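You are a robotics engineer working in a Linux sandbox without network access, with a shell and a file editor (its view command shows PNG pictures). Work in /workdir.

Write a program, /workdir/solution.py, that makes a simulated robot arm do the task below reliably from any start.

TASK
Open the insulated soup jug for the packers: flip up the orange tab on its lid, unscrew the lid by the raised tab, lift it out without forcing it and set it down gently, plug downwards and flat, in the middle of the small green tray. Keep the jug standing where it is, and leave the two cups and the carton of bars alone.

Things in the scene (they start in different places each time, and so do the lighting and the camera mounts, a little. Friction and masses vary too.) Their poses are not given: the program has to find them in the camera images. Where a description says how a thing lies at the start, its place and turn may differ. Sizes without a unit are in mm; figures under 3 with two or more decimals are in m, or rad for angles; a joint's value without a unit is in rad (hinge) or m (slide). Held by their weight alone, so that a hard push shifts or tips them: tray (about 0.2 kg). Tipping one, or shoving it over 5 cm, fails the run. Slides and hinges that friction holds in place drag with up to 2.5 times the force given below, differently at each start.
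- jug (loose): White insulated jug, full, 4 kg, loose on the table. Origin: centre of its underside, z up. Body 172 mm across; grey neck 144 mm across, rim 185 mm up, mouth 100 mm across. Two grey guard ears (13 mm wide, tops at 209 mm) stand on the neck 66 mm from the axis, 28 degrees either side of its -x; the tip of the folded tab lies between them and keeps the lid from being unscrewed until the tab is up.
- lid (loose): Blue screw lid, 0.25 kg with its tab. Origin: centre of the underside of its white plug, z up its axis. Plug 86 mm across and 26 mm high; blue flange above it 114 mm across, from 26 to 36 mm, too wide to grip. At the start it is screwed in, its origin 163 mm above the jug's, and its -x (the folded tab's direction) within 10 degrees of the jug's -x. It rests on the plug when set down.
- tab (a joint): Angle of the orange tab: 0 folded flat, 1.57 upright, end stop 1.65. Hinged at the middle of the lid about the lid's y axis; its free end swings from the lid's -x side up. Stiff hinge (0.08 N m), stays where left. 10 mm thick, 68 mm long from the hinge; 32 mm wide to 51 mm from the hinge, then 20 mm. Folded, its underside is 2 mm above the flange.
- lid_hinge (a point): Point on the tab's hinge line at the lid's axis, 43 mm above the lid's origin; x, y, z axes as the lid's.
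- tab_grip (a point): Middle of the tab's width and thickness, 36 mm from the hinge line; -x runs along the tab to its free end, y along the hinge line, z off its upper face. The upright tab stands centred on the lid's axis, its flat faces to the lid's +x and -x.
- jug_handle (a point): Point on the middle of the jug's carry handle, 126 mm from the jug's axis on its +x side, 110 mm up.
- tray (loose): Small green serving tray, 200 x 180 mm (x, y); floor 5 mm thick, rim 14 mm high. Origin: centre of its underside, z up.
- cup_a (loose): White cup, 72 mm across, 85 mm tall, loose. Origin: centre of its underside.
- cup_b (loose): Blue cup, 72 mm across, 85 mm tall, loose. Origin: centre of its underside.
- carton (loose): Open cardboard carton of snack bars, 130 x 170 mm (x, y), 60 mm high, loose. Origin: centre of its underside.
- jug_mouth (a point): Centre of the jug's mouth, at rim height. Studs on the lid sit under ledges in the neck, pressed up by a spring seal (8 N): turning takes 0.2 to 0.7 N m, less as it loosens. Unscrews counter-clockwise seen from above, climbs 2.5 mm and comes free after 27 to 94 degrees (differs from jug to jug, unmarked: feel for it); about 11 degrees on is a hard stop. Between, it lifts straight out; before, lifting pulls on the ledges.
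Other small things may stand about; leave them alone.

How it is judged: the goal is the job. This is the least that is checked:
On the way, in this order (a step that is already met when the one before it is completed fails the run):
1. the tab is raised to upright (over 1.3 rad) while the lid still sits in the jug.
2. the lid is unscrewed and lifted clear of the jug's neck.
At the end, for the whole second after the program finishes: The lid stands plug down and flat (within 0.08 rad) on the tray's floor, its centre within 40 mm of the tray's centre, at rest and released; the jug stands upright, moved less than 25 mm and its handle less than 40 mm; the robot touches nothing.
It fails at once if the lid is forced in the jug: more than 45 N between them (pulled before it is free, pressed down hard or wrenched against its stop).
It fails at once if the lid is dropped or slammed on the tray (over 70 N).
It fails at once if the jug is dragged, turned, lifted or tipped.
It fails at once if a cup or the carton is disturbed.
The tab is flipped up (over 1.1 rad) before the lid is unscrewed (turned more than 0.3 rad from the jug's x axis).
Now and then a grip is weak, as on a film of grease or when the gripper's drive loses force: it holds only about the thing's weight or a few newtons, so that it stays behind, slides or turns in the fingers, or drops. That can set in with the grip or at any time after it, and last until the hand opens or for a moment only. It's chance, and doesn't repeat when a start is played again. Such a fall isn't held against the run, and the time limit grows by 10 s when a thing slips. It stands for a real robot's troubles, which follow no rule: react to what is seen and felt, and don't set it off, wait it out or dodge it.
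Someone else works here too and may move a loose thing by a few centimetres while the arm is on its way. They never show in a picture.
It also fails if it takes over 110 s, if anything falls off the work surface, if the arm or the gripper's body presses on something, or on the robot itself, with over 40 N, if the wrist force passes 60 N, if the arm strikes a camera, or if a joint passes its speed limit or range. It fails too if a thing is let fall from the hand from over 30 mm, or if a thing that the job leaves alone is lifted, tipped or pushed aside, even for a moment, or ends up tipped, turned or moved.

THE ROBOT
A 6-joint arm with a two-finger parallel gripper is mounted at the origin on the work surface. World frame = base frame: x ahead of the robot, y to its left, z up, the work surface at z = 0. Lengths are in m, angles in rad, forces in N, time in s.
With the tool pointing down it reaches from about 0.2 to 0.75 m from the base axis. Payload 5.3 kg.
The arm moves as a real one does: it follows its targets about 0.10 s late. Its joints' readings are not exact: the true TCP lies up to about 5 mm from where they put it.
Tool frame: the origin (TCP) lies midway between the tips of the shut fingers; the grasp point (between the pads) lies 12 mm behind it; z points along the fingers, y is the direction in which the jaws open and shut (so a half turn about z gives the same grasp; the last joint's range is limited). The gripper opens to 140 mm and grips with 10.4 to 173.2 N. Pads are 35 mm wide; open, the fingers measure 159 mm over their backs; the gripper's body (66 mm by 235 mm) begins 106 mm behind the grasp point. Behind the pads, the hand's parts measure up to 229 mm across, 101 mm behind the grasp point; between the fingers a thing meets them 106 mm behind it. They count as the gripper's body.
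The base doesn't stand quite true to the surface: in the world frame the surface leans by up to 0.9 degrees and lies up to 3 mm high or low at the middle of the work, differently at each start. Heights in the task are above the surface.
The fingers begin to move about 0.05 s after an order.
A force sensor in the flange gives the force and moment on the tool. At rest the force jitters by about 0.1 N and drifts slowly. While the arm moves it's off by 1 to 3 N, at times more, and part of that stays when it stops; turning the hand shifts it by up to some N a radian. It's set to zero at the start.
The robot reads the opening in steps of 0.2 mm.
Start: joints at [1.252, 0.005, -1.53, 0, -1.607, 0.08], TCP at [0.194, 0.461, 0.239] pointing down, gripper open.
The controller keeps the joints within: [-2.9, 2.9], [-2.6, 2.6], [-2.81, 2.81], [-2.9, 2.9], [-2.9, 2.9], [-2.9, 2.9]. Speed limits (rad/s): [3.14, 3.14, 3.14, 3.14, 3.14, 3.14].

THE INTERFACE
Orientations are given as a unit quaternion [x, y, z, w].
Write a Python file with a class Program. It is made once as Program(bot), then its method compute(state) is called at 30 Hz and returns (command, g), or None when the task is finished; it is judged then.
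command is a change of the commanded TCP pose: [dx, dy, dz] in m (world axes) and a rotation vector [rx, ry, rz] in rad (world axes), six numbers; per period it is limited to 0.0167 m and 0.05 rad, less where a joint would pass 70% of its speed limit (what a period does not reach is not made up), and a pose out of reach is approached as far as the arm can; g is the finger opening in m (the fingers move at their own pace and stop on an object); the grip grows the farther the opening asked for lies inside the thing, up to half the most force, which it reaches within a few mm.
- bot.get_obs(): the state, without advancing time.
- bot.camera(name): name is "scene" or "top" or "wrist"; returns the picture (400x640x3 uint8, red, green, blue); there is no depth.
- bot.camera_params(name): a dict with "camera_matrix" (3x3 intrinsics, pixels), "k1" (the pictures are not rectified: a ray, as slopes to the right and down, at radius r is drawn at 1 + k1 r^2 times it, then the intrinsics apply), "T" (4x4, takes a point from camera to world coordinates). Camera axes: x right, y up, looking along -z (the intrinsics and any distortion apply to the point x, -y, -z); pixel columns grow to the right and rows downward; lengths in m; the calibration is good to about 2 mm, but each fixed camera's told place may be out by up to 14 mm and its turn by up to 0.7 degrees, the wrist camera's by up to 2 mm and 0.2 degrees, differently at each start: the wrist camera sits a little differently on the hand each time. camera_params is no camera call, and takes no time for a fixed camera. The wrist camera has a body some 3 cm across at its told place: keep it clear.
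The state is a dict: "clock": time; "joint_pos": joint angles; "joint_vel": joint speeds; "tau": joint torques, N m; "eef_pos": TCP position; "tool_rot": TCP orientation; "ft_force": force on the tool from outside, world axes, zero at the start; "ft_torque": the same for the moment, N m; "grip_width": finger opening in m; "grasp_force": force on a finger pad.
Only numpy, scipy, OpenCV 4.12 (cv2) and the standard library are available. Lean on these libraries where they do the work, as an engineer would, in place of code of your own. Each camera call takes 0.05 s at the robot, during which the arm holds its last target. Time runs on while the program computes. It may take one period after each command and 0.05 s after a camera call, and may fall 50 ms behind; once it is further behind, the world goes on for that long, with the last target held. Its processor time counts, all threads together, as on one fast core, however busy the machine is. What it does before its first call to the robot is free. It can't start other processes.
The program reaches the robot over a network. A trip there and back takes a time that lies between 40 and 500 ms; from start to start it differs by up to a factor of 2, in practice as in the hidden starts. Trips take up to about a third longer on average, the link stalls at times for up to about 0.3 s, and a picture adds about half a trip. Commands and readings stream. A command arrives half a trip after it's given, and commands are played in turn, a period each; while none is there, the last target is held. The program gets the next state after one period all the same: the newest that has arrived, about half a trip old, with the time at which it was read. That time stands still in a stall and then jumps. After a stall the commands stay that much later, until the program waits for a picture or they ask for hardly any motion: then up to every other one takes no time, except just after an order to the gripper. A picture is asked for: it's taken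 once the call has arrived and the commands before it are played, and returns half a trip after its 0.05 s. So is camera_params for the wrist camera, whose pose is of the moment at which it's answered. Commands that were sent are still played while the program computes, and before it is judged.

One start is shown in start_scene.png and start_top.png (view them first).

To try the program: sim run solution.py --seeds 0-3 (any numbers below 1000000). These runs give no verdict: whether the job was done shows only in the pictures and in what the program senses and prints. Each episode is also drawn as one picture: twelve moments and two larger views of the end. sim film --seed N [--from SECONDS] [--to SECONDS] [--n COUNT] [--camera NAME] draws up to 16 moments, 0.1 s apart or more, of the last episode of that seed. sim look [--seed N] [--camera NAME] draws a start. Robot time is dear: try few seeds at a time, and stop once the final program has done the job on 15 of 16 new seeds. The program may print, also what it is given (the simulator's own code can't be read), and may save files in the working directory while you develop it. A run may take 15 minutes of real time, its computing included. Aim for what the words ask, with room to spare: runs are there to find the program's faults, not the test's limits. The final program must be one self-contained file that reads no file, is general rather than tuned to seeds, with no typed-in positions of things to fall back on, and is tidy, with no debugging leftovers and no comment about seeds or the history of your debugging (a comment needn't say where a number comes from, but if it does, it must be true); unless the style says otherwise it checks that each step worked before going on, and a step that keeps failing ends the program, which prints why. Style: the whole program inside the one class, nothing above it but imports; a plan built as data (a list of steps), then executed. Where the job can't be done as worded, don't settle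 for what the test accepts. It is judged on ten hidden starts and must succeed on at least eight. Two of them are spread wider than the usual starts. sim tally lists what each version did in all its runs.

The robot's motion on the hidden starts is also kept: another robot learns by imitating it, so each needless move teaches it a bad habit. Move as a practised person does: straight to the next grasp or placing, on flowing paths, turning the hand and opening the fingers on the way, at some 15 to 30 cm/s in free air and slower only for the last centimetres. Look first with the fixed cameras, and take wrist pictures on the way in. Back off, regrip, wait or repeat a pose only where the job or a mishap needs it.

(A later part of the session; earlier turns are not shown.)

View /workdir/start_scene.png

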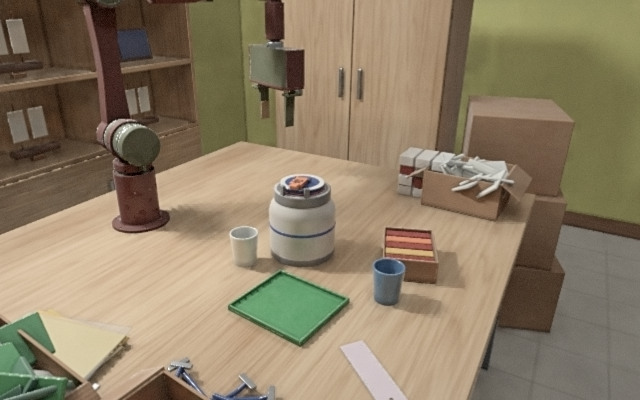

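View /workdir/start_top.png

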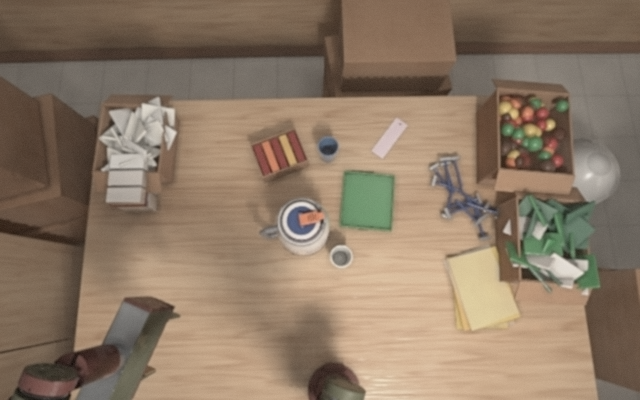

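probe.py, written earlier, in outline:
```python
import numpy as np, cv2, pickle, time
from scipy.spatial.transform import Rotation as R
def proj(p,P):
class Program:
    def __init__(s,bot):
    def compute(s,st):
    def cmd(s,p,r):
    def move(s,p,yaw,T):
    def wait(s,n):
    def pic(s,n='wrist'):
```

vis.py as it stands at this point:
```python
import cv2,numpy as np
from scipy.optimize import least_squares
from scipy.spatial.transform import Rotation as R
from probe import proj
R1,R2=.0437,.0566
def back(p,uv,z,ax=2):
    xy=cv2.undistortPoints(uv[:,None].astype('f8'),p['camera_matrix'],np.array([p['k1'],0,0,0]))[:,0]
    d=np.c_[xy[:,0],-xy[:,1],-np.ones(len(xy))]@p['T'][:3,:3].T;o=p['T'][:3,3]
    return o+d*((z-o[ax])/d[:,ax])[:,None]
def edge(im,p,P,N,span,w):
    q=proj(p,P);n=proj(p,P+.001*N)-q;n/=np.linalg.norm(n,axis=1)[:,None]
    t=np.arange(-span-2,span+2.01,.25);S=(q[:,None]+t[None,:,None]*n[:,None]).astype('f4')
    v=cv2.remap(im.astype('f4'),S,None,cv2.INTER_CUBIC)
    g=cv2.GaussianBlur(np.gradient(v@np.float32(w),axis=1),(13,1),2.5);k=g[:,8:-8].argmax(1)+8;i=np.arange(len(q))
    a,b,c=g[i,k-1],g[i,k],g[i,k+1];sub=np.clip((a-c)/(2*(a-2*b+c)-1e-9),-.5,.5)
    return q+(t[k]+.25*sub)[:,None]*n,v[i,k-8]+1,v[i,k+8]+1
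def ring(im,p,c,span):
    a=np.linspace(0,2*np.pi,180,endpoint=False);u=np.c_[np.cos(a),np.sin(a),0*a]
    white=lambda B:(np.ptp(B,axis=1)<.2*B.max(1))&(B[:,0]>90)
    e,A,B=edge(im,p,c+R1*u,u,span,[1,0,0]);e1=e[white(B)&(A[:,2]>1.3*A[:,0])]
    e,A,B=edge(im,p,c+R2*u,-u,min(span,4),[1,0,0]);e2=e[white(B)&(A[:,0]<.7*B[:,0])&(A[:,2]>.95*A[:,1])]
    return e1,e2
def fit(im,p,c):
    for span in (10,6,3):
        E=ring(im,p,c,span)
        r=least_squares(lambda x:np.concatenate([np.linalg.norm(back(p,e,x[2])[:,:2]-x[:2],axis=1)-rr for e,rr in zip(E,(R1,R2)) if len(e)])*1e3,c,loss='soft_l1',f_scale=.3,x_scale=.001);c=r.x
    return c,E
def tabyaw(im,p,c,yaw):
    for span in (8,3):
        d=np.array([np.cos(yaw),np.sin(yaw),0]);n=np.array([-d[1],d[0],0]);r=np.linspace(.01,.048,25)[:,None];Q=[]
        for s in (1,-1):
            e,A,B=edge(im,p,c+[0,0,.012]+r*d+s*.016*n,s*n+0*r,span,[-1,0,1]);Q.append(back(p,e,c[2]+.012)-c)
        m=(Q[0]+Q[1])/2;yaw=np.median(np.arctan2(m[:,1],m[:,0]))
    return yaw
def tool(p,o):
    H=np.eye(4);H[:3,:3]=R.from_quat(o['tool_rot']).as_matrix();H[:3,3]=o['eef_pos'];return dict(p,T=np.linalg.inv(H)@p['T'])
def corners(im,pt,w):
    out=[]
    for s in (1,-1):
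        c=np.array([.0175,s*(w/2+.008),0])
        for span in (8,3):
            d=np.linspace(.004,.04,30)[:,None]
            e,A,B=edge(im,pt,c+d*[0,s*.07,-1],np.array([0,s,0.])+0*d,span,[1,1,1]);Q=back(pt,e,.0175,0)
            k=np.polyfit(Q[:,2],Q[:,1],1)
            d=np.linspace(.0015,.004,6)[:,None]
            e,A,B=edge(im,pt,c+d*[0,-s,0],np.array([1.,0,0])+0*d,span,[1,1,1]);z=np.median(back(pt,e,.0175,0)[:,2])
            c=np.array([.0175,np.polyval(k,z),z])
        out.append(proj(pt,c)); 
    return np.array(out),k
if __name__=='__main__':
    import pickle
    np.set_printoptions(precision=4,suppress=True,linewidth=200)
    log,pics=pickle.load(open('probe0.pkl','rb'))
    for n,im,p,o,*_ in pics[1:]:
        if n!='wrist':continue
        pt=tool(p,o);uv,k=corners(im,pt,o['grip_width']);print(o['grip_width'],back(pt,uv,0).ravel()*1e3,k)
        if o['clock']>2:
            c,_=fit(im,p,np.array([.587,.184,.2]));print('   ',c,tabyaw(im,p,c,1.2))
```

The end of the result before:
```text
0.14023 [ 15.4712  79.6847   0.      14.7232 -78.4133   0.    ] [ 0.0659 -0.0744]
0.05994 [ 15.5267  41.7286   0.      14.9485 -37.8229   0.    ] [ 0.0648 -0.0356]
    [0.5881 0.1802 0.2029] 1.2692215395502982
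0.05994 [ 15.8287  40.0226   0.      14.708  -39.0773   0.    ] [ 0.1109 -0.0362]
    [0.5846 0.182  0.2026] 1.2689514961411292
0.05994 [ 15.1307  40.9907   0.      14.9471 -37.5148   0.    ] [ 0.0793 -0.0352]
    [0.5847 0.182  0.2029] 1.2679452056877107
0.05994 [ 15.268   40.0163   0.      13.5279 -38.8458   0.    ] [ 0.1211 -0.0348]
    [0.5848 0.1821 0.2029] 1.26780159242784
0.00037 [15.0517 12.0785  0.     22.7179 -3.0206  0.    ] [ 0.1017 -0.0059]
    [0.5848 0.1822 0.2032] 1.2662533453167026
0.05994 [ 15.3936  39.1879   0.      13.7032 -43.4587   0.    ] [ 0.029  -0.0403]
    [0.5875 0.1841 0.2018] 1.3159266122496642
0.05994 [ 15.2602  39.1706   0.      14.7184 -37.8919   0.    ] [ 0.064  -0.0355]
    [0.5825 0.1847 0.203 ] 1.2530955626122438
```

```bash
cd /workdir; python3 - <<'E'
s=open('probe.py').read();v=open('vis.py').read().split("if __name__")[0].replace("from probe import proj\n","")
i=s.index("        s.g=.06\n")
body='''        s.g=.05
        yaw0=np.arctan2(*(co-cb)[::-1])
        if yaw<-1.3: yaw+=np.pi
        L=np.r_[c,.2]
        for dy in (0,-1.5,1.5,0):
            yield from s.move(np.r_[c,.27],yaw+dy,2.5 if dy!=-1.5 else 1.6); yield from s.wait(8)
            im,p=s.pic(); L,_=fit(im,p,L); L,_=fit(im,p,L); ty=tabyaw(im,p,L,yaw0); print(dy,L,ty)
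        yaw=ty+np.pi*np.round((yaw-ty)/np.pi)
        d=np.array([np.cos(ty),np.sin(ty),0]);n=np.array([-d[1],d[0],0]);Z=np.array([0,0,1.])
        def mark(t): print(t,s.st['clock'],s.st['eef_pos'],s.p,s.st['ft_force'],s.st['grip_width'],s.st['grasp_force'])
        r=.03
        yield from s.move(L+r*d+.004*Z,yaw,1.5); yield from s.wait(15); F0=s.st['ft_force'].copy(); mark('pre')
        while s.st['ft_force'][2]-F0[2]<5 and s.p[2]>L[2]-.006: yield s.cmd(s.p-Z*.0001,s.r)
        yield from s.wait(15); mark('touch'); zt=s.st['eef_pos'][2]
        yield from s.move(s.p+Z*.003,yaw,.5); yield from s.wait(10);mark('up')
        s.g=.036; yield from s.wait(15)
        while s.st['grasp_force']<5 and s.g>.025: s.g-=.0001; yield from s.wait(1)
        yield from s.wait(20); mark('grip %f'%s.g)
        for k in (1,-2,1):
            yield from s.move(s.p+n*.0007*k,yaw,.5); yield from s.wait(12);mark('lat')
        H=s.p-r*d; H[2]=zt+.007; v=s.p-H
        for a in np.linspace(0,np.pi/2,90):
            yield s.cmd(H+R.from_rotvec(-n*a).apply(v),s.r)
            if np.linalg.norm(s.st['ft_force']-F0)>20: break
        yield from s.wait(15); mark('arc'); s.pic(); s.pic('scene')
        while s.st['grasp_force']<50 and s.g>.02: s.g-=.0001; yield from s.wait(1)
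        yield from s.wait(15); mark('firm %f'%s.g); M0=s.st['ft_torque'][2]; y0=yaw
        while yaw-y0<2.1 and abs(s.st['ft_torque'][2]-M0)<1.1:
            yaw+=.005; yield from s.move(s.p,yaw,.034)
        yield from s.wait(15); mark('stop %f'%(yaw-y0)); s.pic()
        yaw-=.1; yield from s.move(s.p,yaw,.6); yield from s.wait(10); F1=s.st['ft_force'].copy()
        for i in range(100):
            yield s.cmd(s.p+Z*(.0002 if i<30 else .0007),s.r)
            if s.st['ft_force'][2]-F1[2]<-15: break
        yield from s.wait(15); mark('lift'); s.pic(); s.pic('scene')
'''
a,b=s[:i].split("class Program")
open('exp.py','w').write(a+v+"class Program"+b+body)
E
sim run exp.py --seeds 1; cp probe.pkl exp1.pkl
cat > plot.py <<'E'
import pickle,sys,numpy as np,cv2
from scipy.spatial.transform import Rotation as R
def chart(t,series,W=1500,H=190):
    out=[]
    for name,Y in series:
        Y=np.array(Y,float).reshape(len(t),-1);im=np.full((H,W,3),255,'u1');lo,hi=Y.min(),Y.max()+1e-9
        X=(60+(t-t[0])/(t[-1]-t[0])*(W-70))
        for k in range(int(np.ceil(t[0])),int(t[-1])+1):
            x=int(np.interp(k,t,X));cv2.line(im,(x,0),(x,H),(230,)*3);cv2.putText(im,str(k),(x,H-2),0,.35,(0,0,0))
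        f=lambda y:H-12-(y-lo)/(hi-lo)*(H-24)
        st=10**np.floor(np.log10((hi-lo)/2));st*=(1 if (hi-lo)/st<9 else 2)
        for y in np.arange(np.ceil(lo/st)*st,hi,st):
            cv2.line(im,(60,int(f(y))),(W,int(f(y))),(225,)*3);cv2.putText(im,'%.4g'%round(y,6),(2,int(f(y))+4),0,.38,(0,0,0))
        for j in range(Y.shape[1]):cv2.polylines(im,[np.c_[X,f(Y[:,j])].astype('i4')],False,[(0,0,220),(0,150,0),(220,0,0)][j],1,cv2.LINE_AA)
        cv2.putText(im,name,(70,14),0,.5,(0,0,0));im[-1]=0;out.append(im)
    return np.vstack(out)
if __name__=='__main__':
    log,pics=pickle.load(open(sys.argv[1],'rb'))[:2];a,b=float(sys.argv[2]),float(sys.argv[3])
    log=[l for l in log if a<=l[0]['clock']<=b];g=lambda k:np.array([l[0][k] for l in log]);t=g('clock')
    r=R.from_quat(g('tool_rot'));yaw=np.unwrap(np.arctan2(*r.as_matrix()[:,[1,0],0].T))
    cv2.imwrite('m.png',chart(t,[('pos mm',(g('eef_pos')-g('eef_pos')[0])*1e3),('z mm',g('eef_pos')[:,2]*1e3),('yaw',np.degrees(yaw)),('F world',g('ft_force')),('M',g('ft_torque')),('width, cmd',np.c_[g('grip_width'),[l[3] for l in log]]*1e3),('grip',g('grasp_force'))]))
E
python3 plot.py exp1.pkl 14 100
```

View /workdir/m.png

```text
seed 1: ran (53.57 s, 0.17 s of it while the program computed)
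  peaks (forces smoothed over 0.04 s; joint_speed as a share of its limit): {'wrist_N': 39.36, 'joint_speed': 0.48}
  printed:
    [ 0.5236 -0.1008] -1.5678488215771638
    0 [ 0.5364 -0.135   0.1995] -1.6433692353377491
    -1.5 [ 0.5338 -0.1317  0.1998] -1.604415497863083
    1.5 [ 0.5379 -0.1353  0.1995] -1.6900744669103986
    0 [ 0.5342 -0.1346  0.1994] -1.687094738921621
    pre 16.4167 [ 0.5326 -0.1434  0.2036] [ 0.5308 -0.1644  0.2034] [0.3155 0.8662 0.087 ] 0.04995 0.0
    touch 18.3833 [ 0.5327 -0.1434  0.1998] [ 0.5308 -0.1644  0.199 ] [-1.8029  1.3781  7.4171] 0.04995 3.419283638941124
    up 19.2083 [ 0.5327 -0.1434  0.1998] [ 0.5308 -0.1644  0.202 ] [-1.7209  1.056   7.1638] 0.04995 3.4188304259441793
    grip 0.036000 20.3833 [ 0.5331 -0.1437  0.1999] [ 0.5308 -0.1644  0.202 ] [ 5.206  -4.616   7.1569] 0.037925 72.22204276244156
    lat 21.275 [ 0.5331 -0.1437  0.1999] [ 0.5315 -0.1644  0.202 ] [ 4.9324 -4.5866  7.0853] 0.037925 72.22151296329685
    lat 22.1667 [ 0.5331 -0.1437  0.1999] [ 0.5301 -0.1643  0.202 ] [ 5.0139 -4.7485  7.0326] 0.037925 72.22123765968718
    lat 23.0417 [ 0.5331 -0.1437  0.1999] [ 0.5308 -0.1644  0.202 ] [ 4.813  -4.6966  6.803 ] 0.037925 72.22155251190998
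    arc 24.2667 [ 0.5313 -0.1421  0.2109] [ 0.5308 -0.1642  0.2127] [-10.0639  14.5994  -8.2012] 0.03626 7.408913938561454
    firm 0.020000 31.1333 [ 0.5325 -0.1438  0.2131] [ 0.5308 -0.1642  0.2127] [ 3.3853 -0.6243  3.4396] 0.01998 1.8344241580871312
    stop 2.105000 45.6667 [ 0.5298 -0.0118  0.1985] [ 0.5308 -0.1642  0.2127] [-0.9324  8.3918 -0.9932] 0.01998 0.0
    lift 51.0333 [ 0.5295 -0.0103  0.2539] [ 0.5308 -0.1642  0.2677] [ 0.4079  8.5853 -0.6543] 0.01998 0.0
seed 1 drawn, picture: /workdir/pics/film_3_1.png
1 run
```

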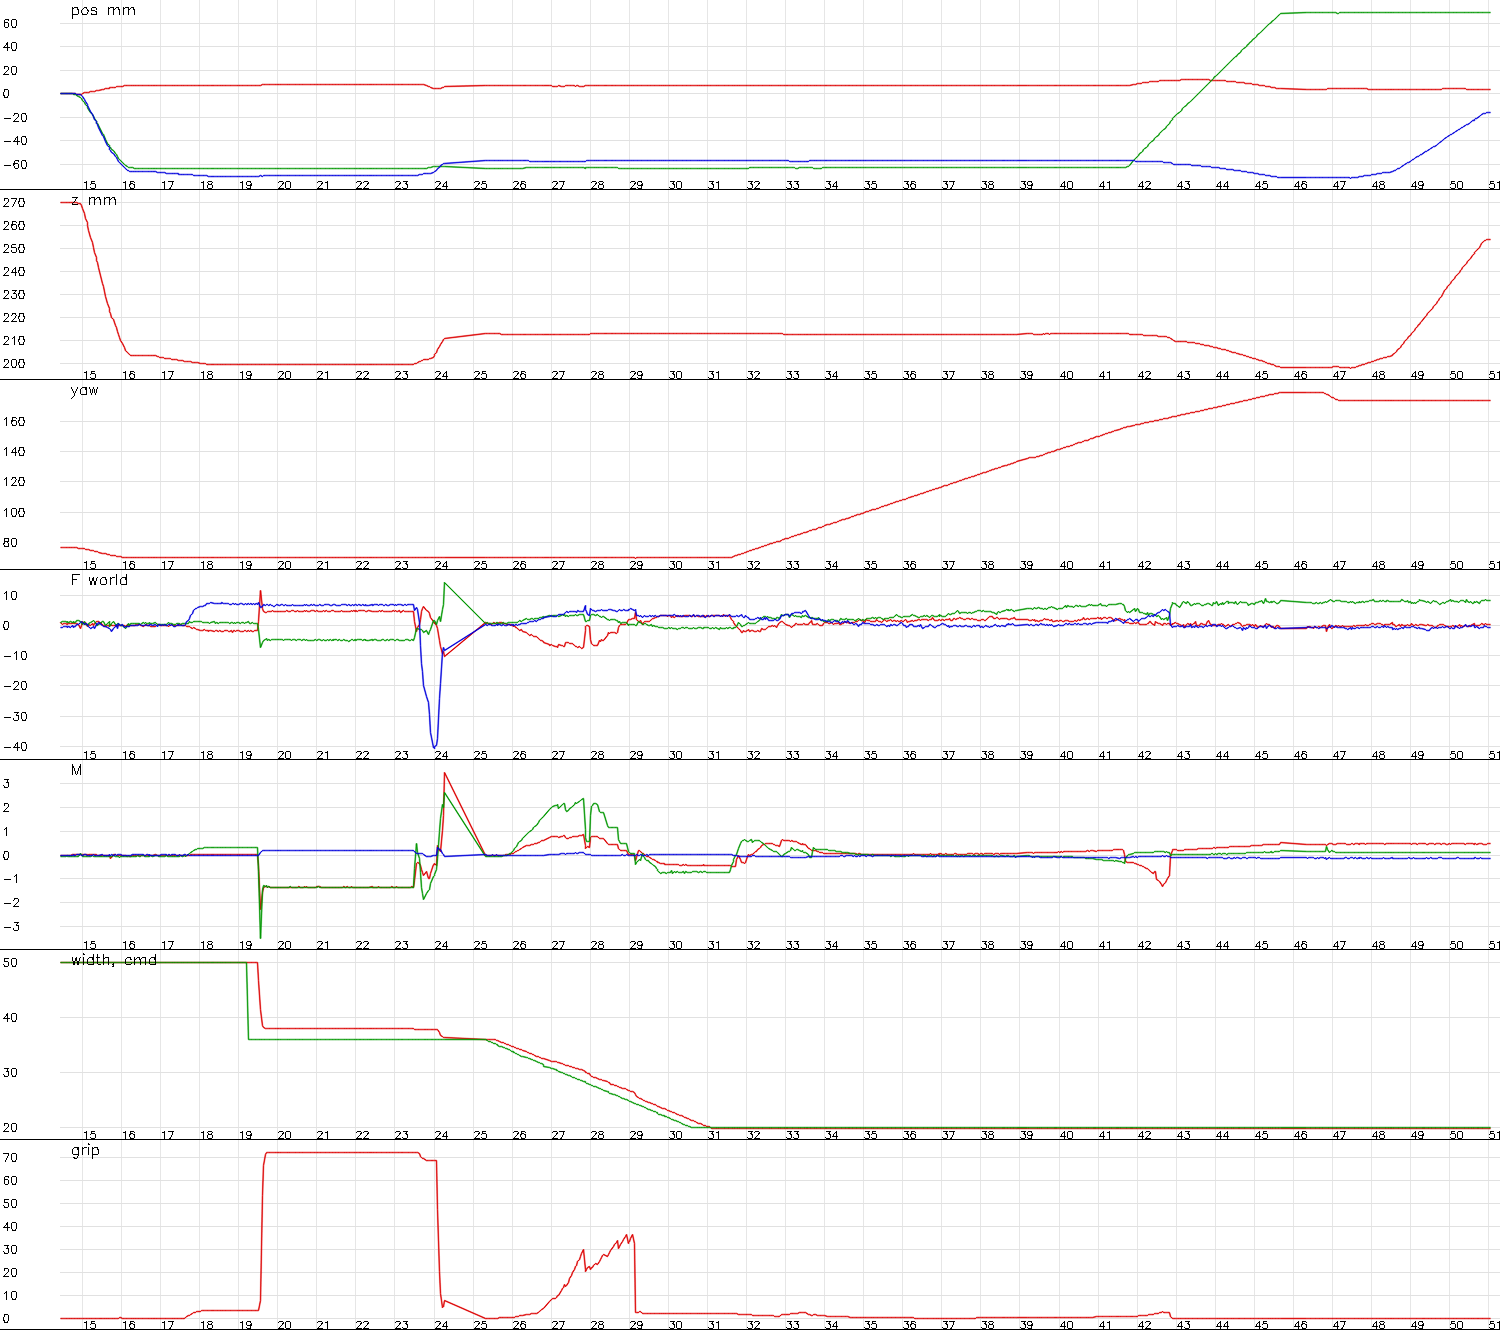

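```bash
cd /workdir; python3 -c "
import pickle,numpy as np
from scipy.spatial.transform import Rotation as R
np.set_printoptions(precision=2,suppress=True,linewidth=220)
log,pics=pickle.load(open('exp1.pkl','rb'))
for i,(s,p,q,g) in enumerate(log):
  if (16.5<s['clock']<24.3 and i%4==0) or (23.3<s['clock']<24.3): print('%.2f'%s['clock'],p*1e3,s['eef_pos']*1e3,s['ft_force'],s['tau'],s['joint_pos'][5].round(2),round(s['grasp_force'],1))
print(np.unique(np.diff([l[0]['clock'] for l in log]).round(3),return_counts=True))
"
```

```text
16.58 [ 530.76 -164.37  202.94] [ 532.61 -143.38  203.64] [0.18 0.7  0.16] [ -7.2  -18.45  18.22   2.18   4.05   0.8 ] -1.41 0.0
16.71 [ 530.76 -164.37  202.54] [ 532.61 -143.39  203.63] [0.2  0.83 0.01] [ -7.17 -18.48  17.8    2.24   4.07   0.84] -1.41 0.0
16.78 [ 530.76 -164.37  202.14] [ 532.61 -143.39  203.64] [-0.11  0.68  0.22] [ -7.2  -18.41  16.71   2.28   4.44   0.74] -1.41 0.0
16.98 [ 530.76 -164.37  201.74] [ 532.69 -143.4   202.89] [0.01 0.41 0.39] [ -6.98 -18.26  18.02   2.26   4.     0.73] -1.41 0.0
17.11 [ 530.76 -164.37  201.34] [ 532.62 -143.39  202.51] [0.03 0.52 0.41] [ -7.03 -18.13  17.99   2.3    4.03   0.79] -1.41 0.0
17.22 [ 530.76 -164.37  200.94] [ 532.61 -143.38  202.24] [0.02 0.75 0.33] [ -6.92 -18.05  17.92   2.3    4.1    0.81] -1.41 0.0
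17.38 [ 530.76 -164.37  200.54] [ 532.61 -143.39  201.83] [ 0.15  0.6  -0.09] [ -6.93 -17.78  18.01   2.33   4.04   0.76] -1.41 0.0
17.48 [ 530.76 -164.37  200.14] [ 532.61 -143.39  201.52] [0.35 0.82 0.21] [ -6.8  -17.55  17.98   2.29   4.07   0.73] -1.41 0.0
17.64 [ 530.76 -164.37  199.74] [ 532.61 -143.38  201.07] [0.2  0.75 0.34] [ -6.63 -17.18  18.02   2.26   4.04   0.83] -1.41 0.2
17.77 [ 530.76 -164.37  199.34] [ 532.63 -143.4   200.86] [-0.6   1.15  3.42] [ -6.7  -16.75  16.86   2.35   4.3    0.79] -1.41 1.6
17.88 [ 530.76 -164.37  199.04] [ 532.65 -143.4   200.66] [-0.88  1.35  5.74] [ -6.72 -16.31  16.09   2.36   4.63   0.71] -1.41 2.5
18.05 [ 530.76 -164.37  199.04] [ 532.65 -143.41  200.24] [-1.5   1.46  6.52] [ -6.59 -16.15  15.75   2.43   4.76   0.8 ] -1.41 3.1
18.18 [ 530.76 -164.37  199.04] [ 532.66 -143.41  199.91] [-1.69  1.21  7.3 ] [ -6.66 -16.    15.71   2.32   4.72   0.69] -1.41 3.3
18.25 [ 530.76 -164.37  199.04] [ 532.65 -143.41  199.83] [-1.45  0.88  7.41] [ -6.62 -16.07  15.67   2.34   4.78   0.73] -1.41 3.4
18.44 [ 530.76 -164.37  199.19] [ 532.66 -143.41  199.82] [-1.69  1.14  7.6 ] [ -6.6  -16.02  15.53   2.35   4.77   0.74] -1.41 3.4
18.57 [ 530.76 -164.37  200.1 ] [ 532.66 -143.41  199.82] [-1.82  1.14  7.62] [ -6.6  -16.11  15.5    2.32   4.76   0.75] -1.41 3.4
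18.72 [ 530.76 -164.37  201.27] [ 532.66 -143.41  199.82] [-1.62  1.18  7.35] [ -6.54 -16.1   16.15   2.36   4.57   0.77] -1.41 3.4
18.83 [ 530.76 -164.37  202.01] [ 532.66 -143.41  199.82] [-2.1   1.21  7.32] [ -6.66 -16.31  19.86   2.38   3.52   0.68] -1.41 3.4
18.95 [ 530.76 -164.37  202.04] [ 532.66 -143.41  199.82] [-1.48  1.11  7.12] [ -6.58 -16.68  24.59   2.45   2.02   0.72] -1.41 3.4
19.12 [ 530.76 -164.37  202.04] [ 532.66 -143.41  199.82] [-1.88  1.1   7.21] [ -6.47 -16.72  29.04   2.36   0.17   0.81] -1.41 3.4
19.24 [ 530.76 -164.37  202.04] [ 532.66 -143.41  199.82] [-1.65  1.3   7.36] [ -6.63 -16.88  29.08   2.45  -0.01   0.74] -1.41 3.4
19.38 [ 530.76 -164.37  202.04] [ 532.66 -143.41  199.82] [-1.8   0.93  7.43] [ -6.64 -16.88  29.13   2.42  -0.11   0.75] -1.41 3.4
19.48 [ 530.76 -164.37  202.04] [ 532.66 -143.41  199.82] [-1.6   0.66  7.15] [ -6.6  -16.83  29.09   2.44  -0.14   0.82] -1.41 3.4
19.63 [ 530.76 -164.37  202.04] [ 533.09 -143.72  199.92] [ 4.64 -4.74  7.04] [ -6.09 -16.75  28.84   2.4   -0.69   0.76] -1.41 66.5
19.77 [ 530.76 -164.37  202.04] [ 533.1  -143.71  199.92] [ 4.91 -4.65  6.69] [ -6.14 -16.85  28.9    2.39  -0.7    0.72] -1.41 72.2
19.90 [ 530.76 -164.37  202.04] [ 533.09 -143.71  199.92] [ 4.8  -4.57  6.6 ] [ -6.17 -16.75  28.96   2.4   -0.65   0.7 ] -1.41 72.2
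20.05 [ 530.76 -164.37  202.04] [ 533.09 -143.71  199.92] [ 4.77 -4.58  6.92] [ -6.1  -16.85  28.84   2.47  -0.64   0.77] -1.41 72.2
20.17 [ 530.76 -164.37  202.04] [ 533.09 -143.71  199.92] [ 4.78 -4.58  6.64] [ -6.14 -16.81  28.69   2.36  -0.67   0.72] -1.41 72.2
20.32 [ 530.76 -164.37  202.04] [ 533.09 -143.72  199.92] [ 4.82 -4.56  6.86] [ -6.01 -16.81  28.85   2.4   -0.6    0.78] -1.41 72.2
20.43 [ 530.8  -164.37  202.04] [ 533.1  -143.71  199.92] [ 4.78 -4.65  6.81] [ -6.06 -16.84  28.88   2.45  -0.66   0.77] -1.41 72.2
20.58 [ 531.01 -164.4   202.04] [ 533.09 -143.71  199.92] [ 4.62 -4.66  6.92] [ -6.17 -16.88  28.82   2.45  -0.63   0.76] -1.41 72.2
20.72 [ 531.28 -164.43  202.04] [ 533.1  -143.71  199.92] [ 4.89 -4.74  6.71] [ -6.1  -16.42  29.16   2.37  -0.71   0.68] -1.41 72.2
20.82 [ 531.45 -164.45  202.04] [ 533.09 -143.71  199.92] [ 4.89 -4.79  6.87] [ -5.91 -14.75  30.13   2.46  -0.81   0.74] -1.41 72.2
20.96 [ 531.46 -164.45  202.04] [ 533.1  -143.71  199.92] [ 4.89 -4.61  6.69] [ -5.84 -12.09  32.19   2.4   -0.73   0.83] -1.41 72.2
21.12 [ 531.46 -164.45  202.04] [ 533.09 -143.71  199.92] [ 4.89 -4.81  6.77] [ -5.81 -10.63  33.49   2.27  -0.83   0.87] -1.41 72.2
21.24 [ 531.46 -164.45  202.04] [ 533.09 -143.71  199.92] [ 5.17 -4.77  7.1 ] [ -5.83 -10.93  33.48   2.38  -0.81   0.71] -1.41 72.2
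21.38 [ 531.31 -164.43  202.04] [ 533.1  -143.72  199.92] [ 4.95 -4.85  6.85] [ -5.91 -11.01  33.53   2.42  -0.85   0.83] -1.41 72.2
21.49 [ 530.83 -164.38  202.04] [ 533.1  -143.71  199.92] [ 4.79 -4.66  6.82] [ -5.9  -10.88  33.47   2.4   -0.94   0.79] -1.41 72.2
21.63 [ 530.31 -164.32  202.04] [ 533.09 -143.71  199.92] [ 5.09 -4.79  7.18] [ -5.91 -12.37  32.67   2.43  -0.68   0.78] -1.41 72.2
21.77 [ 530.07 -164.29  202.04] [ 533.09 -143.71  199.92] [ 4.88 -4.84  6.77] [ -6.06 -17.04  29.26   2.28  -0.7    0.77] -1.41 72.2
21.92 [ 530.07 -164.29  202.04] [ 533.1  -143.71  199.92] [ 4.91 -4.64  6.98] [ -6.26 -21.19  26.07   2.35  -0.61   0.68] -1.41 72.2
22.00 [ 530.07 -164.29  202.04] [ 533.1  -143.71  199.92] [ 4.96 -4.82  7.13] [ -6.2  -22.94  24.57   2.45  -0.48   0.74] -1.41 72.2
22.17 [ 530.07 -164.29  202.04] [ 533.09 -143.71  199.92] [ 5.01 -4.75  7.03] [ -6.38 -22.74  24.11   2.41  -0.48   0.77] -1.41 72.2
22.25 [ 530.19 -164.3   202.04] [ 533.1  -143.71  199.92] [ 4.93 -4.61  6.88] [ -6.3  -22.76  24.29   2.35  -0.63   0.66] -1.41 72.2
22.43 [ 530.45 -164.33  202.04] [ 533.09 -143.71  199.92] [ 4.87 -4.9   6.92] [ -6.34 -22.69  24.28   2.44  -0.47   0.66] -1.41 72.2
22.58 [ 530.69 -164.36  202.04] [ 533.09 -143.71  199.92] [ 4.79 -4.91  6.92] [ -6.2  -20.93  25.32   2.43  -0.51   0.74] -1.41 72.2
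22.71 [ 530.76 -164.37  202.04] [ 533.1  -143.71  199.92] [ 4.93 -4.69  6.79] [ -6.18 -19.48  26.52   2.36  -0.61   0.72] -1.41 72.2
22.83 [ 530.76 -164.37  202.04] [ 533.1  -143.71  199.92] [ 4.88 -4.82  6.9 ] [ -6.11 -16.77  28.37   2.45  -0.57   0.7 ] -1.41 72.2
22.98 [ 530.76 -164.37  202.04] [ 533.09 -143.71  199.92] [ 4.85 -4.81  6.93] [ -6.08 -16.71  28.9    2.42  -0.75   0.81] -1.41 72.2
23.07 [ 530.76 -164.37  202.04] [ 533.09 -143.71  199.92] [ 4.92 -4.41  7.17] [ -6.06 -16.85  28.83   2.4   -0.72   0.71] -1.41 72.2
23.25 [ 530.73 -164.63  204.17] [ 533.09 -143.72  199.92] [ 4.8  -4.92  7.11] [ -5.97 -16.7   28.91   2.43  -0.68   0.8 ] -1.41 72.2
23.33 [ 530.72 -164.73  205.78] [ 533.09 -143.71  199.92] [ 4.83 -4.65  7.23] [ -6.08 -16.89  28.86   2.48  -0.67   0.74] -1.41 72.2
23.38 [ 530.72 -164.74  206.31] [ 533.09 -143.71  199.92] [ 4.85 -4.87  7.11] [ -6.17 -16.79  28.91   2.38  -0.7    0.79] -1.41 72.2
23.41 [ 530.72 -164.74  206.85] [ 533.09 -143.71  199.92] [ 4.8  -4.83  7.01] [ -6.39 -16.86  30.75   2.36  -1.11   0.75] -1.41 72.2
23.43 [ 530.72 -164.74  207.39] [ 533.1  -143.71  199.92] [ 4.63 -4.65  7.09] [ -6.74 -16.92  32.71   2.43  -1.54   0.66] -1.41 72.2
23.47 [ 530.72 -164.72  207.92] [ 533.09 -143.71  199.92] [ 4.78 -4.72  7.2 ] [ -7.13 -16.83  35.17   2.36  -2.26   0.66] -1.41 72.2
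23.50 [ 530.73 -164.7   208.46] [ 533.14 -143.71  200.02] [ 1.6  -3.76  5.26] [ -7.42 -16.93  35.82   2.33  -3.11   0.64] -1.41 72.1
23.54 [ 530.73 -164.67  208.99] [ 533.28 -143.69  200.22] [-1.78 -0.9   6.  ] [ -7.66 -17.09  37.35   2.44  -4.2    0.61] -1.41 72.2
23.57 [ 530.73 -164.62  209.53] [ 533.29 -143.69  200.48] [-0.4  -0.77  5.4 ] [ -7.7  -17.19  37.55   2.31  -4.02   0.53] -1.41 72.1
23.62 [ 530.74 -164.57  210.06] [ 533.28 -143.67  200.91] [ 0.59 -1.05  1.06] [ -7.83 -17.25  38.74   2.34  -4.49   0.52] -1.41 71.5
23.65 [ 530.75 -164.51  210.59] [ 533.22 -143.63  201.21] [ 2.25 -1.07 -6.38] [ -7.95 -17.3   41.8    2.46  -5.65   0.53] -1.41 70.4
23.68 [ 530.76 -164.44  211.12] [ 533.14 -143.61  201.47] [  4.72  -1.22 -12.46] [ -7.97 -22.68  43.94   2.41  -6.6    0.42] -1.41 69.7
23.68 [ 530.77 -164.36  211.65] [ 533.14 -143.61  201.47] [  4.72  -1.22 -12.46] [ -7.97 -22.68  43.94   2.41  -6.6    0.42] -1.41 69.7
23.70 [ 530.78 -164.27  212.18] [ 533.1  -143.6   201.57] [  5.73  -1.52 -15.11] [ -8.04 -24.28  44.96   2.41  -7.13   0.35] -1.41 69.6
23.73 [ 530.79 -164.17  212.71] [ 533.01 -143.58  201.78] [  6.3   -2.05 -20.  ] [ -8.08 -26.61  46.16   2.35  -7.53   0.44] -1.41 69.2
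23.82 [ 530.79 -164.17  212.71] [ 532.34 -143.42  201.96] [  5.1   -1.58 -23.45] [ -7.71 -28.66  49.59   2.43  -6.87   0.4 ] -1.41 68.7
23.85 [ 530.79 -164.17  212.71] [ 532.06 -143.32  202.03] [  4.77  -2.78 -25.44] [ -7.49 -29.67  50.83   1.9   -6.81   0.44] -1.41 68.7
23.85 [ 530.79 -164.17  212.71] [ 532.06 -143.32  202.03] [  4.77  -2.78 -25.44] [ -7.49 -29.67  50.83   1.9   -6.81   0.44] -1.41 68.7
23.88 [ 530.79 -164.17  212.71] [ 531.74 -143.1   202.13] [  4.27  -1.74 -29.46] [ -7.31 -31.49  53.16   1.66  -6.82   0.37] -1.41 68.5
23.92 [ 530.79 -164.17  212.71] [ 531.19 -142.81  202.3 ] [  2.84  -1.31 -35.35] [ -7.1  -34.07  56.47   1.16  -6.39   0.49] -1.41 68.4
23.98 [ 530.79 -164.17  212.71] [ 529.92 -142.12  202.91] [  1.37   1.86 -40.53] [ -6.43 -37.79  61.25   0.24  -5.46   0.43] -1.41 68.5
24.02 [ 530.79 -164.17  212.71] [ 529.77 -141.99  203.7 ] [  0.78   1.71 -40.64] [ -5.97 -38.74  60.94   0.    -5.44   0.49] -1.41 68.6
24.02 [ 530.79 -164.17  212.71] [ 529.77 -141.99  203.95] [  0.99   1.66 -40.15] [ -5.9  -39.31  60.6    0.14  -5.32   0.5 ] -1.41 68.5
24.06 [ 530.79 -164.17  212.71] [ 529.91 -142.03  205.  ] [  0.15   0.62 -39.72] [ -5.41 -41.31  59.86  -0.28  -5.15   0.54] -1.41 68.5
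24.09 [ 530.79 -164.17  212.71] [ 530.11 -142.02  206.08] [ -0.8    1.94 -37.48] [ -5.22 -43.25  58.93  -0.45  -4.75   0.57] -1.41 47.3
24.14 [ 530.79 -164.17  212.71] [ 530.35 -142.12  207.53] [ -4.95   3.17 -24.  ] [ -5.12 -45.98  56.79  -0.76  -3.23   0.73] -1.41 20.1
24.18 [ 530.79 -164.17  212.71] [ 530.33 -142.16  208.59] [ -6.91   1.32 -19.22] [ -5.01 -47.89  53.09  -1.03  -1.76   0.74] -1.41 10.8
24.22 [ 530.79 -164.17  212.71] [ 530.51 -142.15  209.83] [-9.03  5.42 -8.72] [ -4.98 -48.73  48.15  -1.19  -0.44   0.73] -1.41 4.8
24.25 [ 530.79 -164.17  212.71] [ 531.12 -142.21  210.71] [-8.59  7.23 -7.33] [ -4.99 -48.7   46.3   -1.08  -1.13   0.75] -1.41 4.9
24.27 [ 530.79 -164.17  212.71] [ 531.3  -142.07  210.94] [-10.06  14.6   -8.2 ] [ -5.07 -48.74  46.74  -1.24  -0.56   0.7 ] -1.41 7.4
(array([0.  , 0.01, 0.02, 0.03, 0.03, 0.04, 0.05, 0.06, 0.07, 0.07, 0.08, 0.09, 0.1 , 0.11, 0.16, 0.28, 0.66, 0.7 , 0.71, 0.72, 0.92, 1.06]), array([ 40,  32,  68, 164, 851,  86,  57,  20,  19,   7,   6,   5,   8,   1,   1,   1,   1,   1,   2,   1,   1,   1]))
```

```bash
cd /workdir; python3 -c "
import pickle,numpy as np
from scipy.spatial.transform import Rotation as R
np.set_printoptions(precision=2,suppress=True,linewidth=220)
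log,pics=pickle.load(open('exp1.pkl','rb'))
for i,(s,p,q,g) in enumerate(log):
  t=s['clock']
  if ((t<1.7 or 46.8<t<48.8 or 15.6<t<16.6) and i%2==0) or (24.25<t<33 and i%10==0): print('%.2f'%t,p*1e3,s['eef_pos']*1e3,s['ft_force'],s['tau'],s['joint_vel']*100,round(s['grasp_force'],1))
"
```

```text
0.00 [193.99 460.55 238.03] [193.99 460.55 238.03] [0. 0. 0.] [ -0.31 -32.38  28.41  -1.73   0.07   0.05] [-0.02  0.02 -0.17  0.02  0.19  0.14] 0.0
0.92 [193.99 460.55 240.08] [193.98 460.55 238.03] [ 0.01 -0.18  0.04] [ -0.4  -34.56  28.36  -1.66   0.06  -0.01] [-0.09  0.03  0.11 -0.02 -0.08  0.02] 0.0
0.98 [193.99 460.55 245.6 ] [193.99 460.55 238.03] [-0.17  0.09 -0.1 ] [ -0.27 -34.48  28.36  -1.69   0.03  -0.  ] [ 0.06  0.03 -0.05 -0.   -0.01 -0.11] 0.0
1.10 [193.99 460.55 253.58] [193.98 460.55 238.03] [-0.16 -0.1   0.03] [ -0.37 -34.45  28.37  -1.68  -0.01   0.05] [-0.13  0.02 -0.21 -0.1   0.08  0.09] 0.0
1.17 [193.99 460.55 263.05] [193.98 460.55 238.03] [-0.25  0.26  0.02] [ -0.3  -34.45  28.42  -1.72   0.07  -0.02] [-0.14  0.02  0.07  0.06  0.05 -0.11] 0.0
1.25 [193.99 460.55 273.01] [193.99 460.55 238.03] [ 0.04 -0.22  0.15] [ -0.23 -33.86  39.92  -1.77  -2.56  -0.04] [-0.06 -0.02 -0.03  0.01 -0.11 -0.01] 0.0
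1.27 [193.99 460.55 282.47] [194.01 460.63 238.12] [-0.29 -0.52 -2.02] [ -0.27 -33.33  44.34  -1.77  -4.57   0.03] [-0.06  0.27  2.91  0.09 -0.03 -0.06] 0.0
1.34 [193.99 460.55 290.46] [194.   460.62 241.49] [ 0.56 -0.11 -1.4 ] [ -0.27 -30.27  44.32  -1.78  -4.72  -0.01] [ -0.05  -0.18  16.85  -0.01 -17.34  -0.17] 0.0
1.45 [193.99 460.55 295.97] [193.97 460.51 254.83] [ 1.28  1.   -1.86] [ -0.2  -19.54  42.32  -1.98  -4.58   0.37] [  0.1    0.03  30.88  -0.07 -27.74  -0.01] 0.0
1.51 [193.99 460.55 298.03] [194.04 460.71 264.24] [ 0.01  0.53 -0.18] [ -0.14 -11.6   40.9   -1.92  -4.51   0.52] [  0.03  -0.03  33.49  -0.1  -29.13  -0.04] 0.0
1.57 [194.68 459.37 297.97] [194.11 460.92 273.85] [ 0.16  0.78 -0.5 ] [ -0.04 -10.16  39.63  -1.92  -4.39   0.64] [ -0.05   1.77  33.87  -0.01 -29.03  -0.03] 0.0
1.65 [196.7  455.93 297.8 ] [194.16 461.06 286.01] [-0.54  1.37  0.83] [  0.05 -10.25  37.57  -1.97  -4.16   0.8 ] [  0.15   2.97  29.4   -0.07 -24.57  -0.02] 0.0
15.65 [ 530.17 -159.06  209.01] [ 530.12 -122.1   225.94] [ 0.02  0.79 -0.48] [ -7.96 -16.65  17.92   1.98   4.26   0.76] [-10.78   4.96  -7.56  -0.01  12.39   0.57] 0.0
15.70 [ 530.42 -161.28  206.68] [ 530.46 -125.06  222.83] [-0.14 -0.22 -0.75] [ -7.69 -17.15  18.03   2.08   4.16   0.78] [-10.27   4.87  -6.86  -0.07  11.72   0.58] 0.0
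15.75 [ 530.6  -162.95  204.93] [ 530.66 -127.44  220.2 ] [ 0.09  0.85 -1.81] [ -6.48 -19.44  19.43   2.07   3.87   0.77] [-6.35  3.18 -4.43  0.11  6.74  0.23] 0.0
15.84 [ 530.72 -164.    203.83] [ 531.14 -130.87  216.78] [ 0.    0.45 -0.06] [ -8.58 -16.03  17.3    2.04   4.25   0.81] [-7.58  3.64 -4.81 -0.04  9.12  0.45] 0.0
15.90 [ 530.76 -164.37  203.44] [ 531.53 -133.5   214.08] [ 0.24  0.78 -0.96] [ -8.03 -16.97  17.89   2.12   4.2    0.8 ] [-7.91  4.25 -4.93 -0.25  9.24  0.48] 0.0
15.96 [ 530.76 -164.37  203.44] [ 531.81 -136.03  211.37] [0.25 0.51 0.58] [ -7.79 -17.36  18.14   2.06   4.15   0.76] [-7.32  4.04 -4.45 -0.09  8.4   0.45] 0.1
16.02 [ 530.76 -164.37  203.44] [ 532.04 -138.3   208.94] [0.14 0.16 0.47] [ -7.7  -17.87  18.27   2.07   4.13   0.78] [-6.37  3.44 -3.92  0.06  7.23  0.49] 0.0
16.11 [ 530.76 -164.37  203.44] [ 532.3  -141.12  205.95] [-0.13 -0.76 -0.21] [ -7.53 -18.11  18.36   2.16   4.1    0.73] [-4.4   2.49 -2.56  0.09  4.89  0.33] 0.0
16.18 [ 530.76 -164.37  203.44] [ 532.46 -142.6   204.39] [-0.14  0.73 -0.06] [ -7.33 -18.5   18.4    2.16   4.02   0.73] [-2.52  1.37 -1.59 -0.13  2.96  0.21] 0.0
16.21 [ 530.76 -164.37  203.44] [ 532.49 -142.92  204.06] [ 0.    0.07 -0.3 ] [ -7.11 -18.43  18.39   2.11   3.98   0.76] [-1.86  1.02 -1.05 -0.02  1.98  0.09] 0.0
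16.27 [ 530.76 -164.37  203.44] [ 532.55 -143.32  203.66] [0.26 0.73 0.06] [ -7.51 -18.14  18.22   2.14   4.04   0.79] [-0.44  0.18 -0.06  0.03  0.65  0.09] 0.0
16.38 [ 530.76 -164.37  203.44] [ 532.61 -143.38  203.64] [0.31 0.66 0.27] [ -7.52 -18.24  18.09   2.18   4.13   0.77] [ 0.    0.01 -0.11 -0.06  0.    0.06] 0.0
16.45 [ 530.76 -164.37  203.34] [ 532.61 -143.39  203.64] [0.32 0.71 0.3 ] [ -7.4  -18.31  18.2    2.19   4.08   0.75] [-0.04  0.06  0.15  0.01  0.07 -0.06] 0.0
16.52 [ 530.76 -164.37  203.14] [ 532.61 -143.38  203.64] [-0.01  0.7   0.17] [ -7.32 -18.4   18.26   2.11   4.09   0.82] [ 0.18 -0.    0.15 -0.03  0.06  0.  ] 0.0
16.58 [ 530.76 -164.37  202.94] [ 532.61 -143.38  203.64] [0.18 0.7  0.16] [ -7.2  -18.45  18.22   2.18   4.05   0.8 ] [-0.04  0.12 -0.   -0.18  0.    0.02] 0.0
25.32 [ 530.79 -164.17  212.71] [ 532.64 -143.44  213.12] [1.2  0.73 0.29] [  1.97 -53.48  18.04  -5.5    4.08   0.75] [ 0.12  0.01 -0.21 -0.04  0.17  0.03] 0.0
25.63 [ 530.79 -164.17  212.71] [ 532.55 -143.42  212.94] [0.78 0.77 0.41] [  3.95 -53.53  18.01  -5.68   4.16   0.76] [-0.03  0.07 -0.16  0.07  0.01  0.05] 0.0
25.99 [ 530.79 -164.17  212.71] [ 532.5  -143.41  212.89] [0.26 1.02 0.47] [  5.32 -53.46  18.18  -5.89   4.09   0.72] [ 0.05 -0.01 -0.08 -0.14 -0.2  -0.02] 0.3
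26.27 [ 530.79 -164.17  212.71] [ 532.36 -143.38  212.77] [-1.75  1.84  0.84] [  5.21 -53.58  18.77  -5.9    4.13   0.73] [ 0.06  0.01 -0.16  0.01 -0.17 -0.12] 1.1
26.67 [ 530.79 -164.17  212.71] [ 532.22 -143.34  212.65] [-4.18  2.52  2.1 ] [  5.17 -53.41  19.23  -5.81   4.1    0.72] [-0.02  0.1  -0.04 -0.08  0.05 -0.14] 2.6
26.97 [ 530.79 -164.17  212.71] [ 532.12 -143.32  212.58] [-6.46  3.33  3.06] [  5.27 -53.5   19.62  -5.75   4.12   0.75] [-0.1  -0.09  0.07 -0.08 -0.02  0.02] 7.2
27.31 [ 530.79 -164.17  212.71] [ 532.11 -143.31  212.58] [-6.9   3.38  3.67] [  5.2  -53.48  19.59  -5.93   4.04   0.69] [-0.17 -0.09 -0.03 -0.06 -0.04 -0.05] 13.4
27.65 [ 530.79 -164.17  212.71] [ 532.12 -143.32  212.59] [-6.76  3.42  4.46] [  5.18 -53.5   19.62  -5.93   3.98   0.72] [ 0.08  0.06 -0.03  0.03  0.18 -0.07] 23.0
27.98 [ 530.79 -164.17  212.71] [ 532.26 -143.36  212.91] [-0.07  1.66  3.53] [  5.25 -51.37  19.6   -5.82   4.12   0.65] [-0.05 -0.22 -0.03 -0.07 -0.11  0.02] 22.5
28.32 [ 530.79 -164.17  212.71] [ 532.18 -143.33  213.05] [-4.79  3.06  5.06] [  5.15 -50.71  19.63  -5.94   4.09   0.76] [-0.06  0.01  0.   -0.03 -0.14  0.06] 27.1
28.67 [ 530.79 -164.17  212.71] [ 532.24 -143.35  213.07] [-2.42  1.9   4.85] [  5.32 -50.8   19.58  -5.9    4.07   0.72] [ 0.1   0.02  0.05  0.03 -0.12 -0.04] 32.8
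28.98 [ 530.79 -164.17  212.71] [ 532.32 -143.39  213.1 ] [2.01 0.37 5.52] [  5.18 -50.91  19.53  -5.91   4.08   0.74] [-0.03  0.17  0.1   0.    0.01  0.02] 33.0
29.32 [ 530.79 -164.17  212.71] [ 532.48 -143.75  213.11] [0.47 0.62 2.72] [  5.2  -50.72  19.67  -5.18   3.66   0.73] [-0.02 -0.13 -0.02 -0.04  0.26 -0.02] 1.8
29.66 [ 530.79 -164.17  212.71] [ 532.52 -143.77  213.13] [ 2.64 -0.11  3.29] [  5.26 -50.8   19.6   -5.26   3.59   0.7 ] [-0.16  0.11 -0.01 -0.04 -0.01  0.05] 1.8
29.98 [ 530.79 -164.17  212.71] [ 532.54 -143.78  213.14] [ 3.28 -0.76  3.31] [  5.27 -50.79  19.62  -5.26   3.67   0.72] [-0.07 -0.12 -0.01  0.09 -0.03  0.16] 1.8
30.32 [ 530.79 -164.17  212.71] [ 532.54 -143.79  213.14] [ 3.06 -0.81  3.49] [  5.22 -50.7   19.48  -5.22   3.54   0.71] [ 0.02 -0.02  0.06  0.11 -0.02 -0.03] 1.8
30.65 [ 530.79 -164.17  212.71] [ 532.54 -143.79  213.14] [ 3.47 -0.7   3.67] [  5.18 -50.71  19.59  -5.28   3.59   0.71] [-0.05  0.06  0.11  0.09 -0.16 -0.05] 1.8
30.98 [ 530.79 -164.17  212.71] [ 532.54 -143.79  213.13] [ 3.37 -0.7   3.11] [  5.24 -50.74  19.55  -5.19   3.62   0.74] [-0.06 -0.19 -0.02  0.    0.06 -0.01] 1.8
31.32 [ 530.79 -164.17  212.71] [ 532.54 -143.79  213.14] [ 3.26 -0.7   3.24] [  5.27 -50.77  19.55  -5.31   3.6    0.72] [ 0.06 -0.02 -0.07 -0.   -0.09 -0.02] 1.8
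31.66 [ 530.79 -164.17  212.71] [ 532.5  -143.8   213.13] [ 1.55 -1.04  3.25] [  7.8  -49.09  20.04  -5.42   3.32  -0.92] [ -0.02  -0.05  -0.18  -0.1   -0.22 -14.85] 1.8
31.98 [ 530.79 -164.17  212.71] [ 532.53 -143.5   213.14] [-1.91  0.36  3.39] [  9.03 -46.73  20.49  -5.43   3.16  -0.87] [  0.55   0.05  -0.    -0.17  -0.07 -15.22] 1.7
32.33 [ 530.79 -164.17  212.71] [ 532.72 -142.83  213.17] [-1.95  1.8   2.46] [  7.7  -45.49  19.59  -5.62   3.42  -0.99] [  0.3    0.02   0.07  -0.01   0.01 -14.75] 1.2
32.66 [ 530.79 -164.17  212.71] [ 532.78 -142.82  213.22] [0.14 2.59 1.9 ] [  7.16 -45.55  17.34  -6.19   4.07  -0.88] [  0.16  -0.18  -0.06  -0.45  -0.04 -14.8 ] 0.9
32.96 [ 530.79 -164.17  212.71] [ 532.47 -142.86  212.92] [1.07 3.54 3.46] [  6.82 -47.02  16.78  -6.37   4.93  -0.84] [  0.07   0.03  -0.36  -0.16  -0.11 -14.82] 1.6
46.83 [ 530.79 -164.17  212.71] [529.5  -10.41 198.24] [ 0.01  8.05 -0.56] [  6.94 -13.36  38.39  -6.99  -1.39   0.96] [ 0.08  0.   -0.12  0.04  0.2  20.12] 0.0
46.88 [ 530.79 -164.17  212.71] [529.81 -10.34 198.27] [-0.71  7.97 -0.76] [  7.45 -11.04  40.99  -7.33  -4.58   0.8 ] [ 0.07  3.17  3.66 -0.08 -0.05 22.99] 0.0
46.95 [ 530.79 -164.17  212.71] [529.94 -10.34 198.54] [-0.62  8.9  -0.67] [  8.13 -11.52  39.99  -7.55  -4.06   0.84] [-0.08  5.43  6.44  0.01 -7.6  24.22] 0.0
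47.02 [ 530.79 -164.17  212.71] [529.7  -10.65 198.72] [-0.52  8.27 -0.24] [  8.75 -12.3   39.91  -6.76  -4.01   0.81] [-0.01  6.29  6.6  -1.78 -6.82 22.79] 0.0
47.08 [ 530.79 -164.17  212.71] [529.73 -11.05 198.82] [ 0.02  8.53 -0.23] [  9.31 -12.96  39.67  -6.55  -4.02   0.9 ] [-0.12  5.98  5.74 -0.65 -5.31 19.  ] 0.0
47.16 [ 530.79 -164.17  212.71] [529.73 -11.11 198.67] [-0.02  8.45 -0.62] [  9.89 -13.64  39.61  -6.55  -4.02   0.63] [-0.01  4.26  3.62 -0.05 -3.46 11.91] 0.0
47.23 [ 530.79 -164.17  212.71] [529.71 -10.92 198.49] [-0.35  8.12 -0.5 ] [  7.77 -13.7   39.58  -6.42  -4.02   0.63] [ 0.52  2.17  1.84  0.13 -1.66  4.45] 0.0
47.29 [ 530.79 -164.17  213.11] [529.69 -10.75 198.35] [-0.11  8.02 -0.5 ] [  7.69 -13.43  39.61  -6.38  -4.06   0.71] [ 0.61  1.16  0.7  -0.08 -0.67  1.27] 0.0
47.36 [ 530.79 -164.17  213.51] [529.66 -10.65 198.26] [-0.2   7.98 -0.9 ] [  7.79 -13.49  39.79  -6.3   -4.06   0.77] [ 0.2   0.6   0.66 -0.1  -0.57  0.37] 0.0
47.42 [ 530.79 -164.17  213.91] [529.64 -10.59 198.21] [-0.34  7.85 -0.77] [  7.73 -13.25  39.72  -6.16  -4.06   0.78] [ 0.16  0.38  0.19  0.01 -0.29 -0.04] 0.0
47.48 [ 530.79 -164.17  214.31] [529.62 -10.58 198.2 ] [-0.33  7.89 -1.17] [  7.82 -13.4   40.07  -6.05  -3.96   0.67] [ 0.08  0.38  0.34 -0.1  -0.52 -0.  ] 0.0
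47.55 [ 530.79 -164.17  214.71] [529.59 -10.59 198.4 ] [-0.01  7.73 -0.72] [  7.74 -13.33  39.86  -5.91  -4.1    0.83] [-0.    0.01  0.83  0.05 -0.86  0.07] 0.0
47.62 [ 530.79 -164.17  215.11] [529.58 -10.59 198.74] [ 0.2   7.77 -0.66] [  7.67 -13.4   39.79  -5.87  -4.1    0.57] [-0.09  0.02  1.13  0.09 -1.15  0.01] 0.0
47.68 [ 530.79 -164.17  215.51] [529.58 -10.6  199.13] [ 0.04  7.86 -0.72] [  7.51 -13.71  39.68  -5.68  -4.03   0.52] [-0.09 -0.04  1.08  0.1  -1.31 -0.14] 0.0
47.73 [ 530.79 -164.17  215.91] [529.58 -10.6  199.37] [ 0.11  7.94 -0.45] [  7.54 -13.81  39.62  -5.64  -3.99   0.49] [ 0.06 -0.07  1.06  0.05 -1.18 -0.07] 0.0
47.83 [ 530.79 -164.17  216.31] [529.57 -10.61 199.91] [ 0.24  7.84 -0.58] [  7.3  -14.28  39.84  -5.51  -4.07   0.26] [-0.06  0.    0.99  0.15 -1.15  0.  ] 0.0
47.88 [ 530.79 -164.17  216.71] [529.56 -10.62 200.24] [ 0.27  8.06 -0.5 ] [  7.19 -14.75  39.72  -5.45  -4.03   0.02] [ 0.21  0.11  0.86  0.02 -1.28  0.13] 0.0
47.95 [ 530.79 -164.17  217.11] [529.56 -10.62 200.62] [ 0.44  8.47 -0.61] [  7.07 -15.09  39.77  -5.27  -4.08  -0.05] [-0.09  0.06  1.28  0.12 -1.2   0.05] 0.0
48.01 [ 530.79 -164.17  217.51] [529.54 -10.63 200.94] [ 0.72  8.28 -0.24] [  7.05 -15.63  39.81  -5.16  -4.12  -0.12] [-0.12  0.17  1.08  0.04 -1.06  0.07] 0.0
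48.08 [ 530.79 -164.17  217.91] [529.54 -10.64 201.31] [ 0.61  8.08 -0.44] [  6.93 -16.06  39.7   -5.03  -4.08  -0.48] [-0.06  0.05  1.15  0.17 -1.25  0.03] 0.0
48.15 [ 530.79 -164.17  218.31] [529.54 -10.64 201.74] [ 0.72  8.13 -0.32] [  6.82 -16.69  39.74  -4.87  -4.    -0.55] [-0.09 -0.06  1.27  0.11 -1.15 -0.03] 0.0
48.23 [ 530.79 -164.17  218.71] [529.53 -10.65 202.15] [ 0.73  8.29 -0.65] [  6.71 -17.39  39.75  -4.68  -4.07  -0.92] [-0.05 -0.    0.94 -0.01 -1.09 -0.03] 0.0
48.29 [ 530.79 -164.17  220.11] [529.53 -10.66 202.5 ] [ 0.61  8.46 -0.22] [  6.62 -18.04  39.77  -4.63  -4.04  -0.72] [-0.03 -0.12  0.82 -0.06 -1.14 -1.11] 0.0
48.34 [ 530.79 -164.17  221.51] [529.53 -10.66 202.75] [ 0.59  8.04 -0.03] [  6.54 -18.5   39.68  -4.52  -4.1   -0.81] [ 0.04  0.05  0.96  0.06 -0.73 -0.44] 0.0
48.38 [ 530.79 -164.17  222.91] [529.53 -10.66 202.93] [ 0.43  8.42 -0.38] [  6.48 -18.99  39.9   -4.46  -4.06  -0.74] [ 0.03  0.07  0.96  0.03 -0.87 -0.66] 0.0
48.45 [ 530.79 -164.17  224.31] [529.51 -10.67 203.24] [ 0.46  8.15 -0.48] [  6.31 -19.69  39.84  -4.25  -4.05  -0.71] [ 0.02  0.02  1.01  0.1  -0.87 -0.43] 0.0
48.55 [ 530.79 -164.17  225.71] [529.49 -10.68 203.9 ] [ 0.53  8.06 -1.05] [  6.21 -21.26  40.48  -4.02  -4.16  -0.83] [ 0.11  0.05  2.32 -0.02 -2.57 -0.59] 0.0
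48.62 [ 530.79 -164.17  227.11] [529.46 -10.7  204.92] [-0.13  8.05 -1.24] [  6.1  -22.72  40.23  -3.83  -4.17  -0.8 ] [-0.01 -0.04  3.56  0.03 -3.81 -0.8 ] 0.0
48.67 [ 530.79 -164.17  228.51] [529.49 -10.71 206.05] [-0.03  8.08 -1.26] [  6.11 -23.86  39.86  -3.64  -4.04  -0.71] [-0.01 -0.02  3.95 -0.03 -4.15 -0.94] 0.0
48.73 [ 530.79 -164.17  229.91] [529.52 -10.72 207.23] [-0.19  8.11 -0.87] [  6.03 -25.1   39.92  -3.55  -4.13  -0.7 ] [ 0.1   0.08  3.98 -0.05 -4.01 -0.73] 0.0
```

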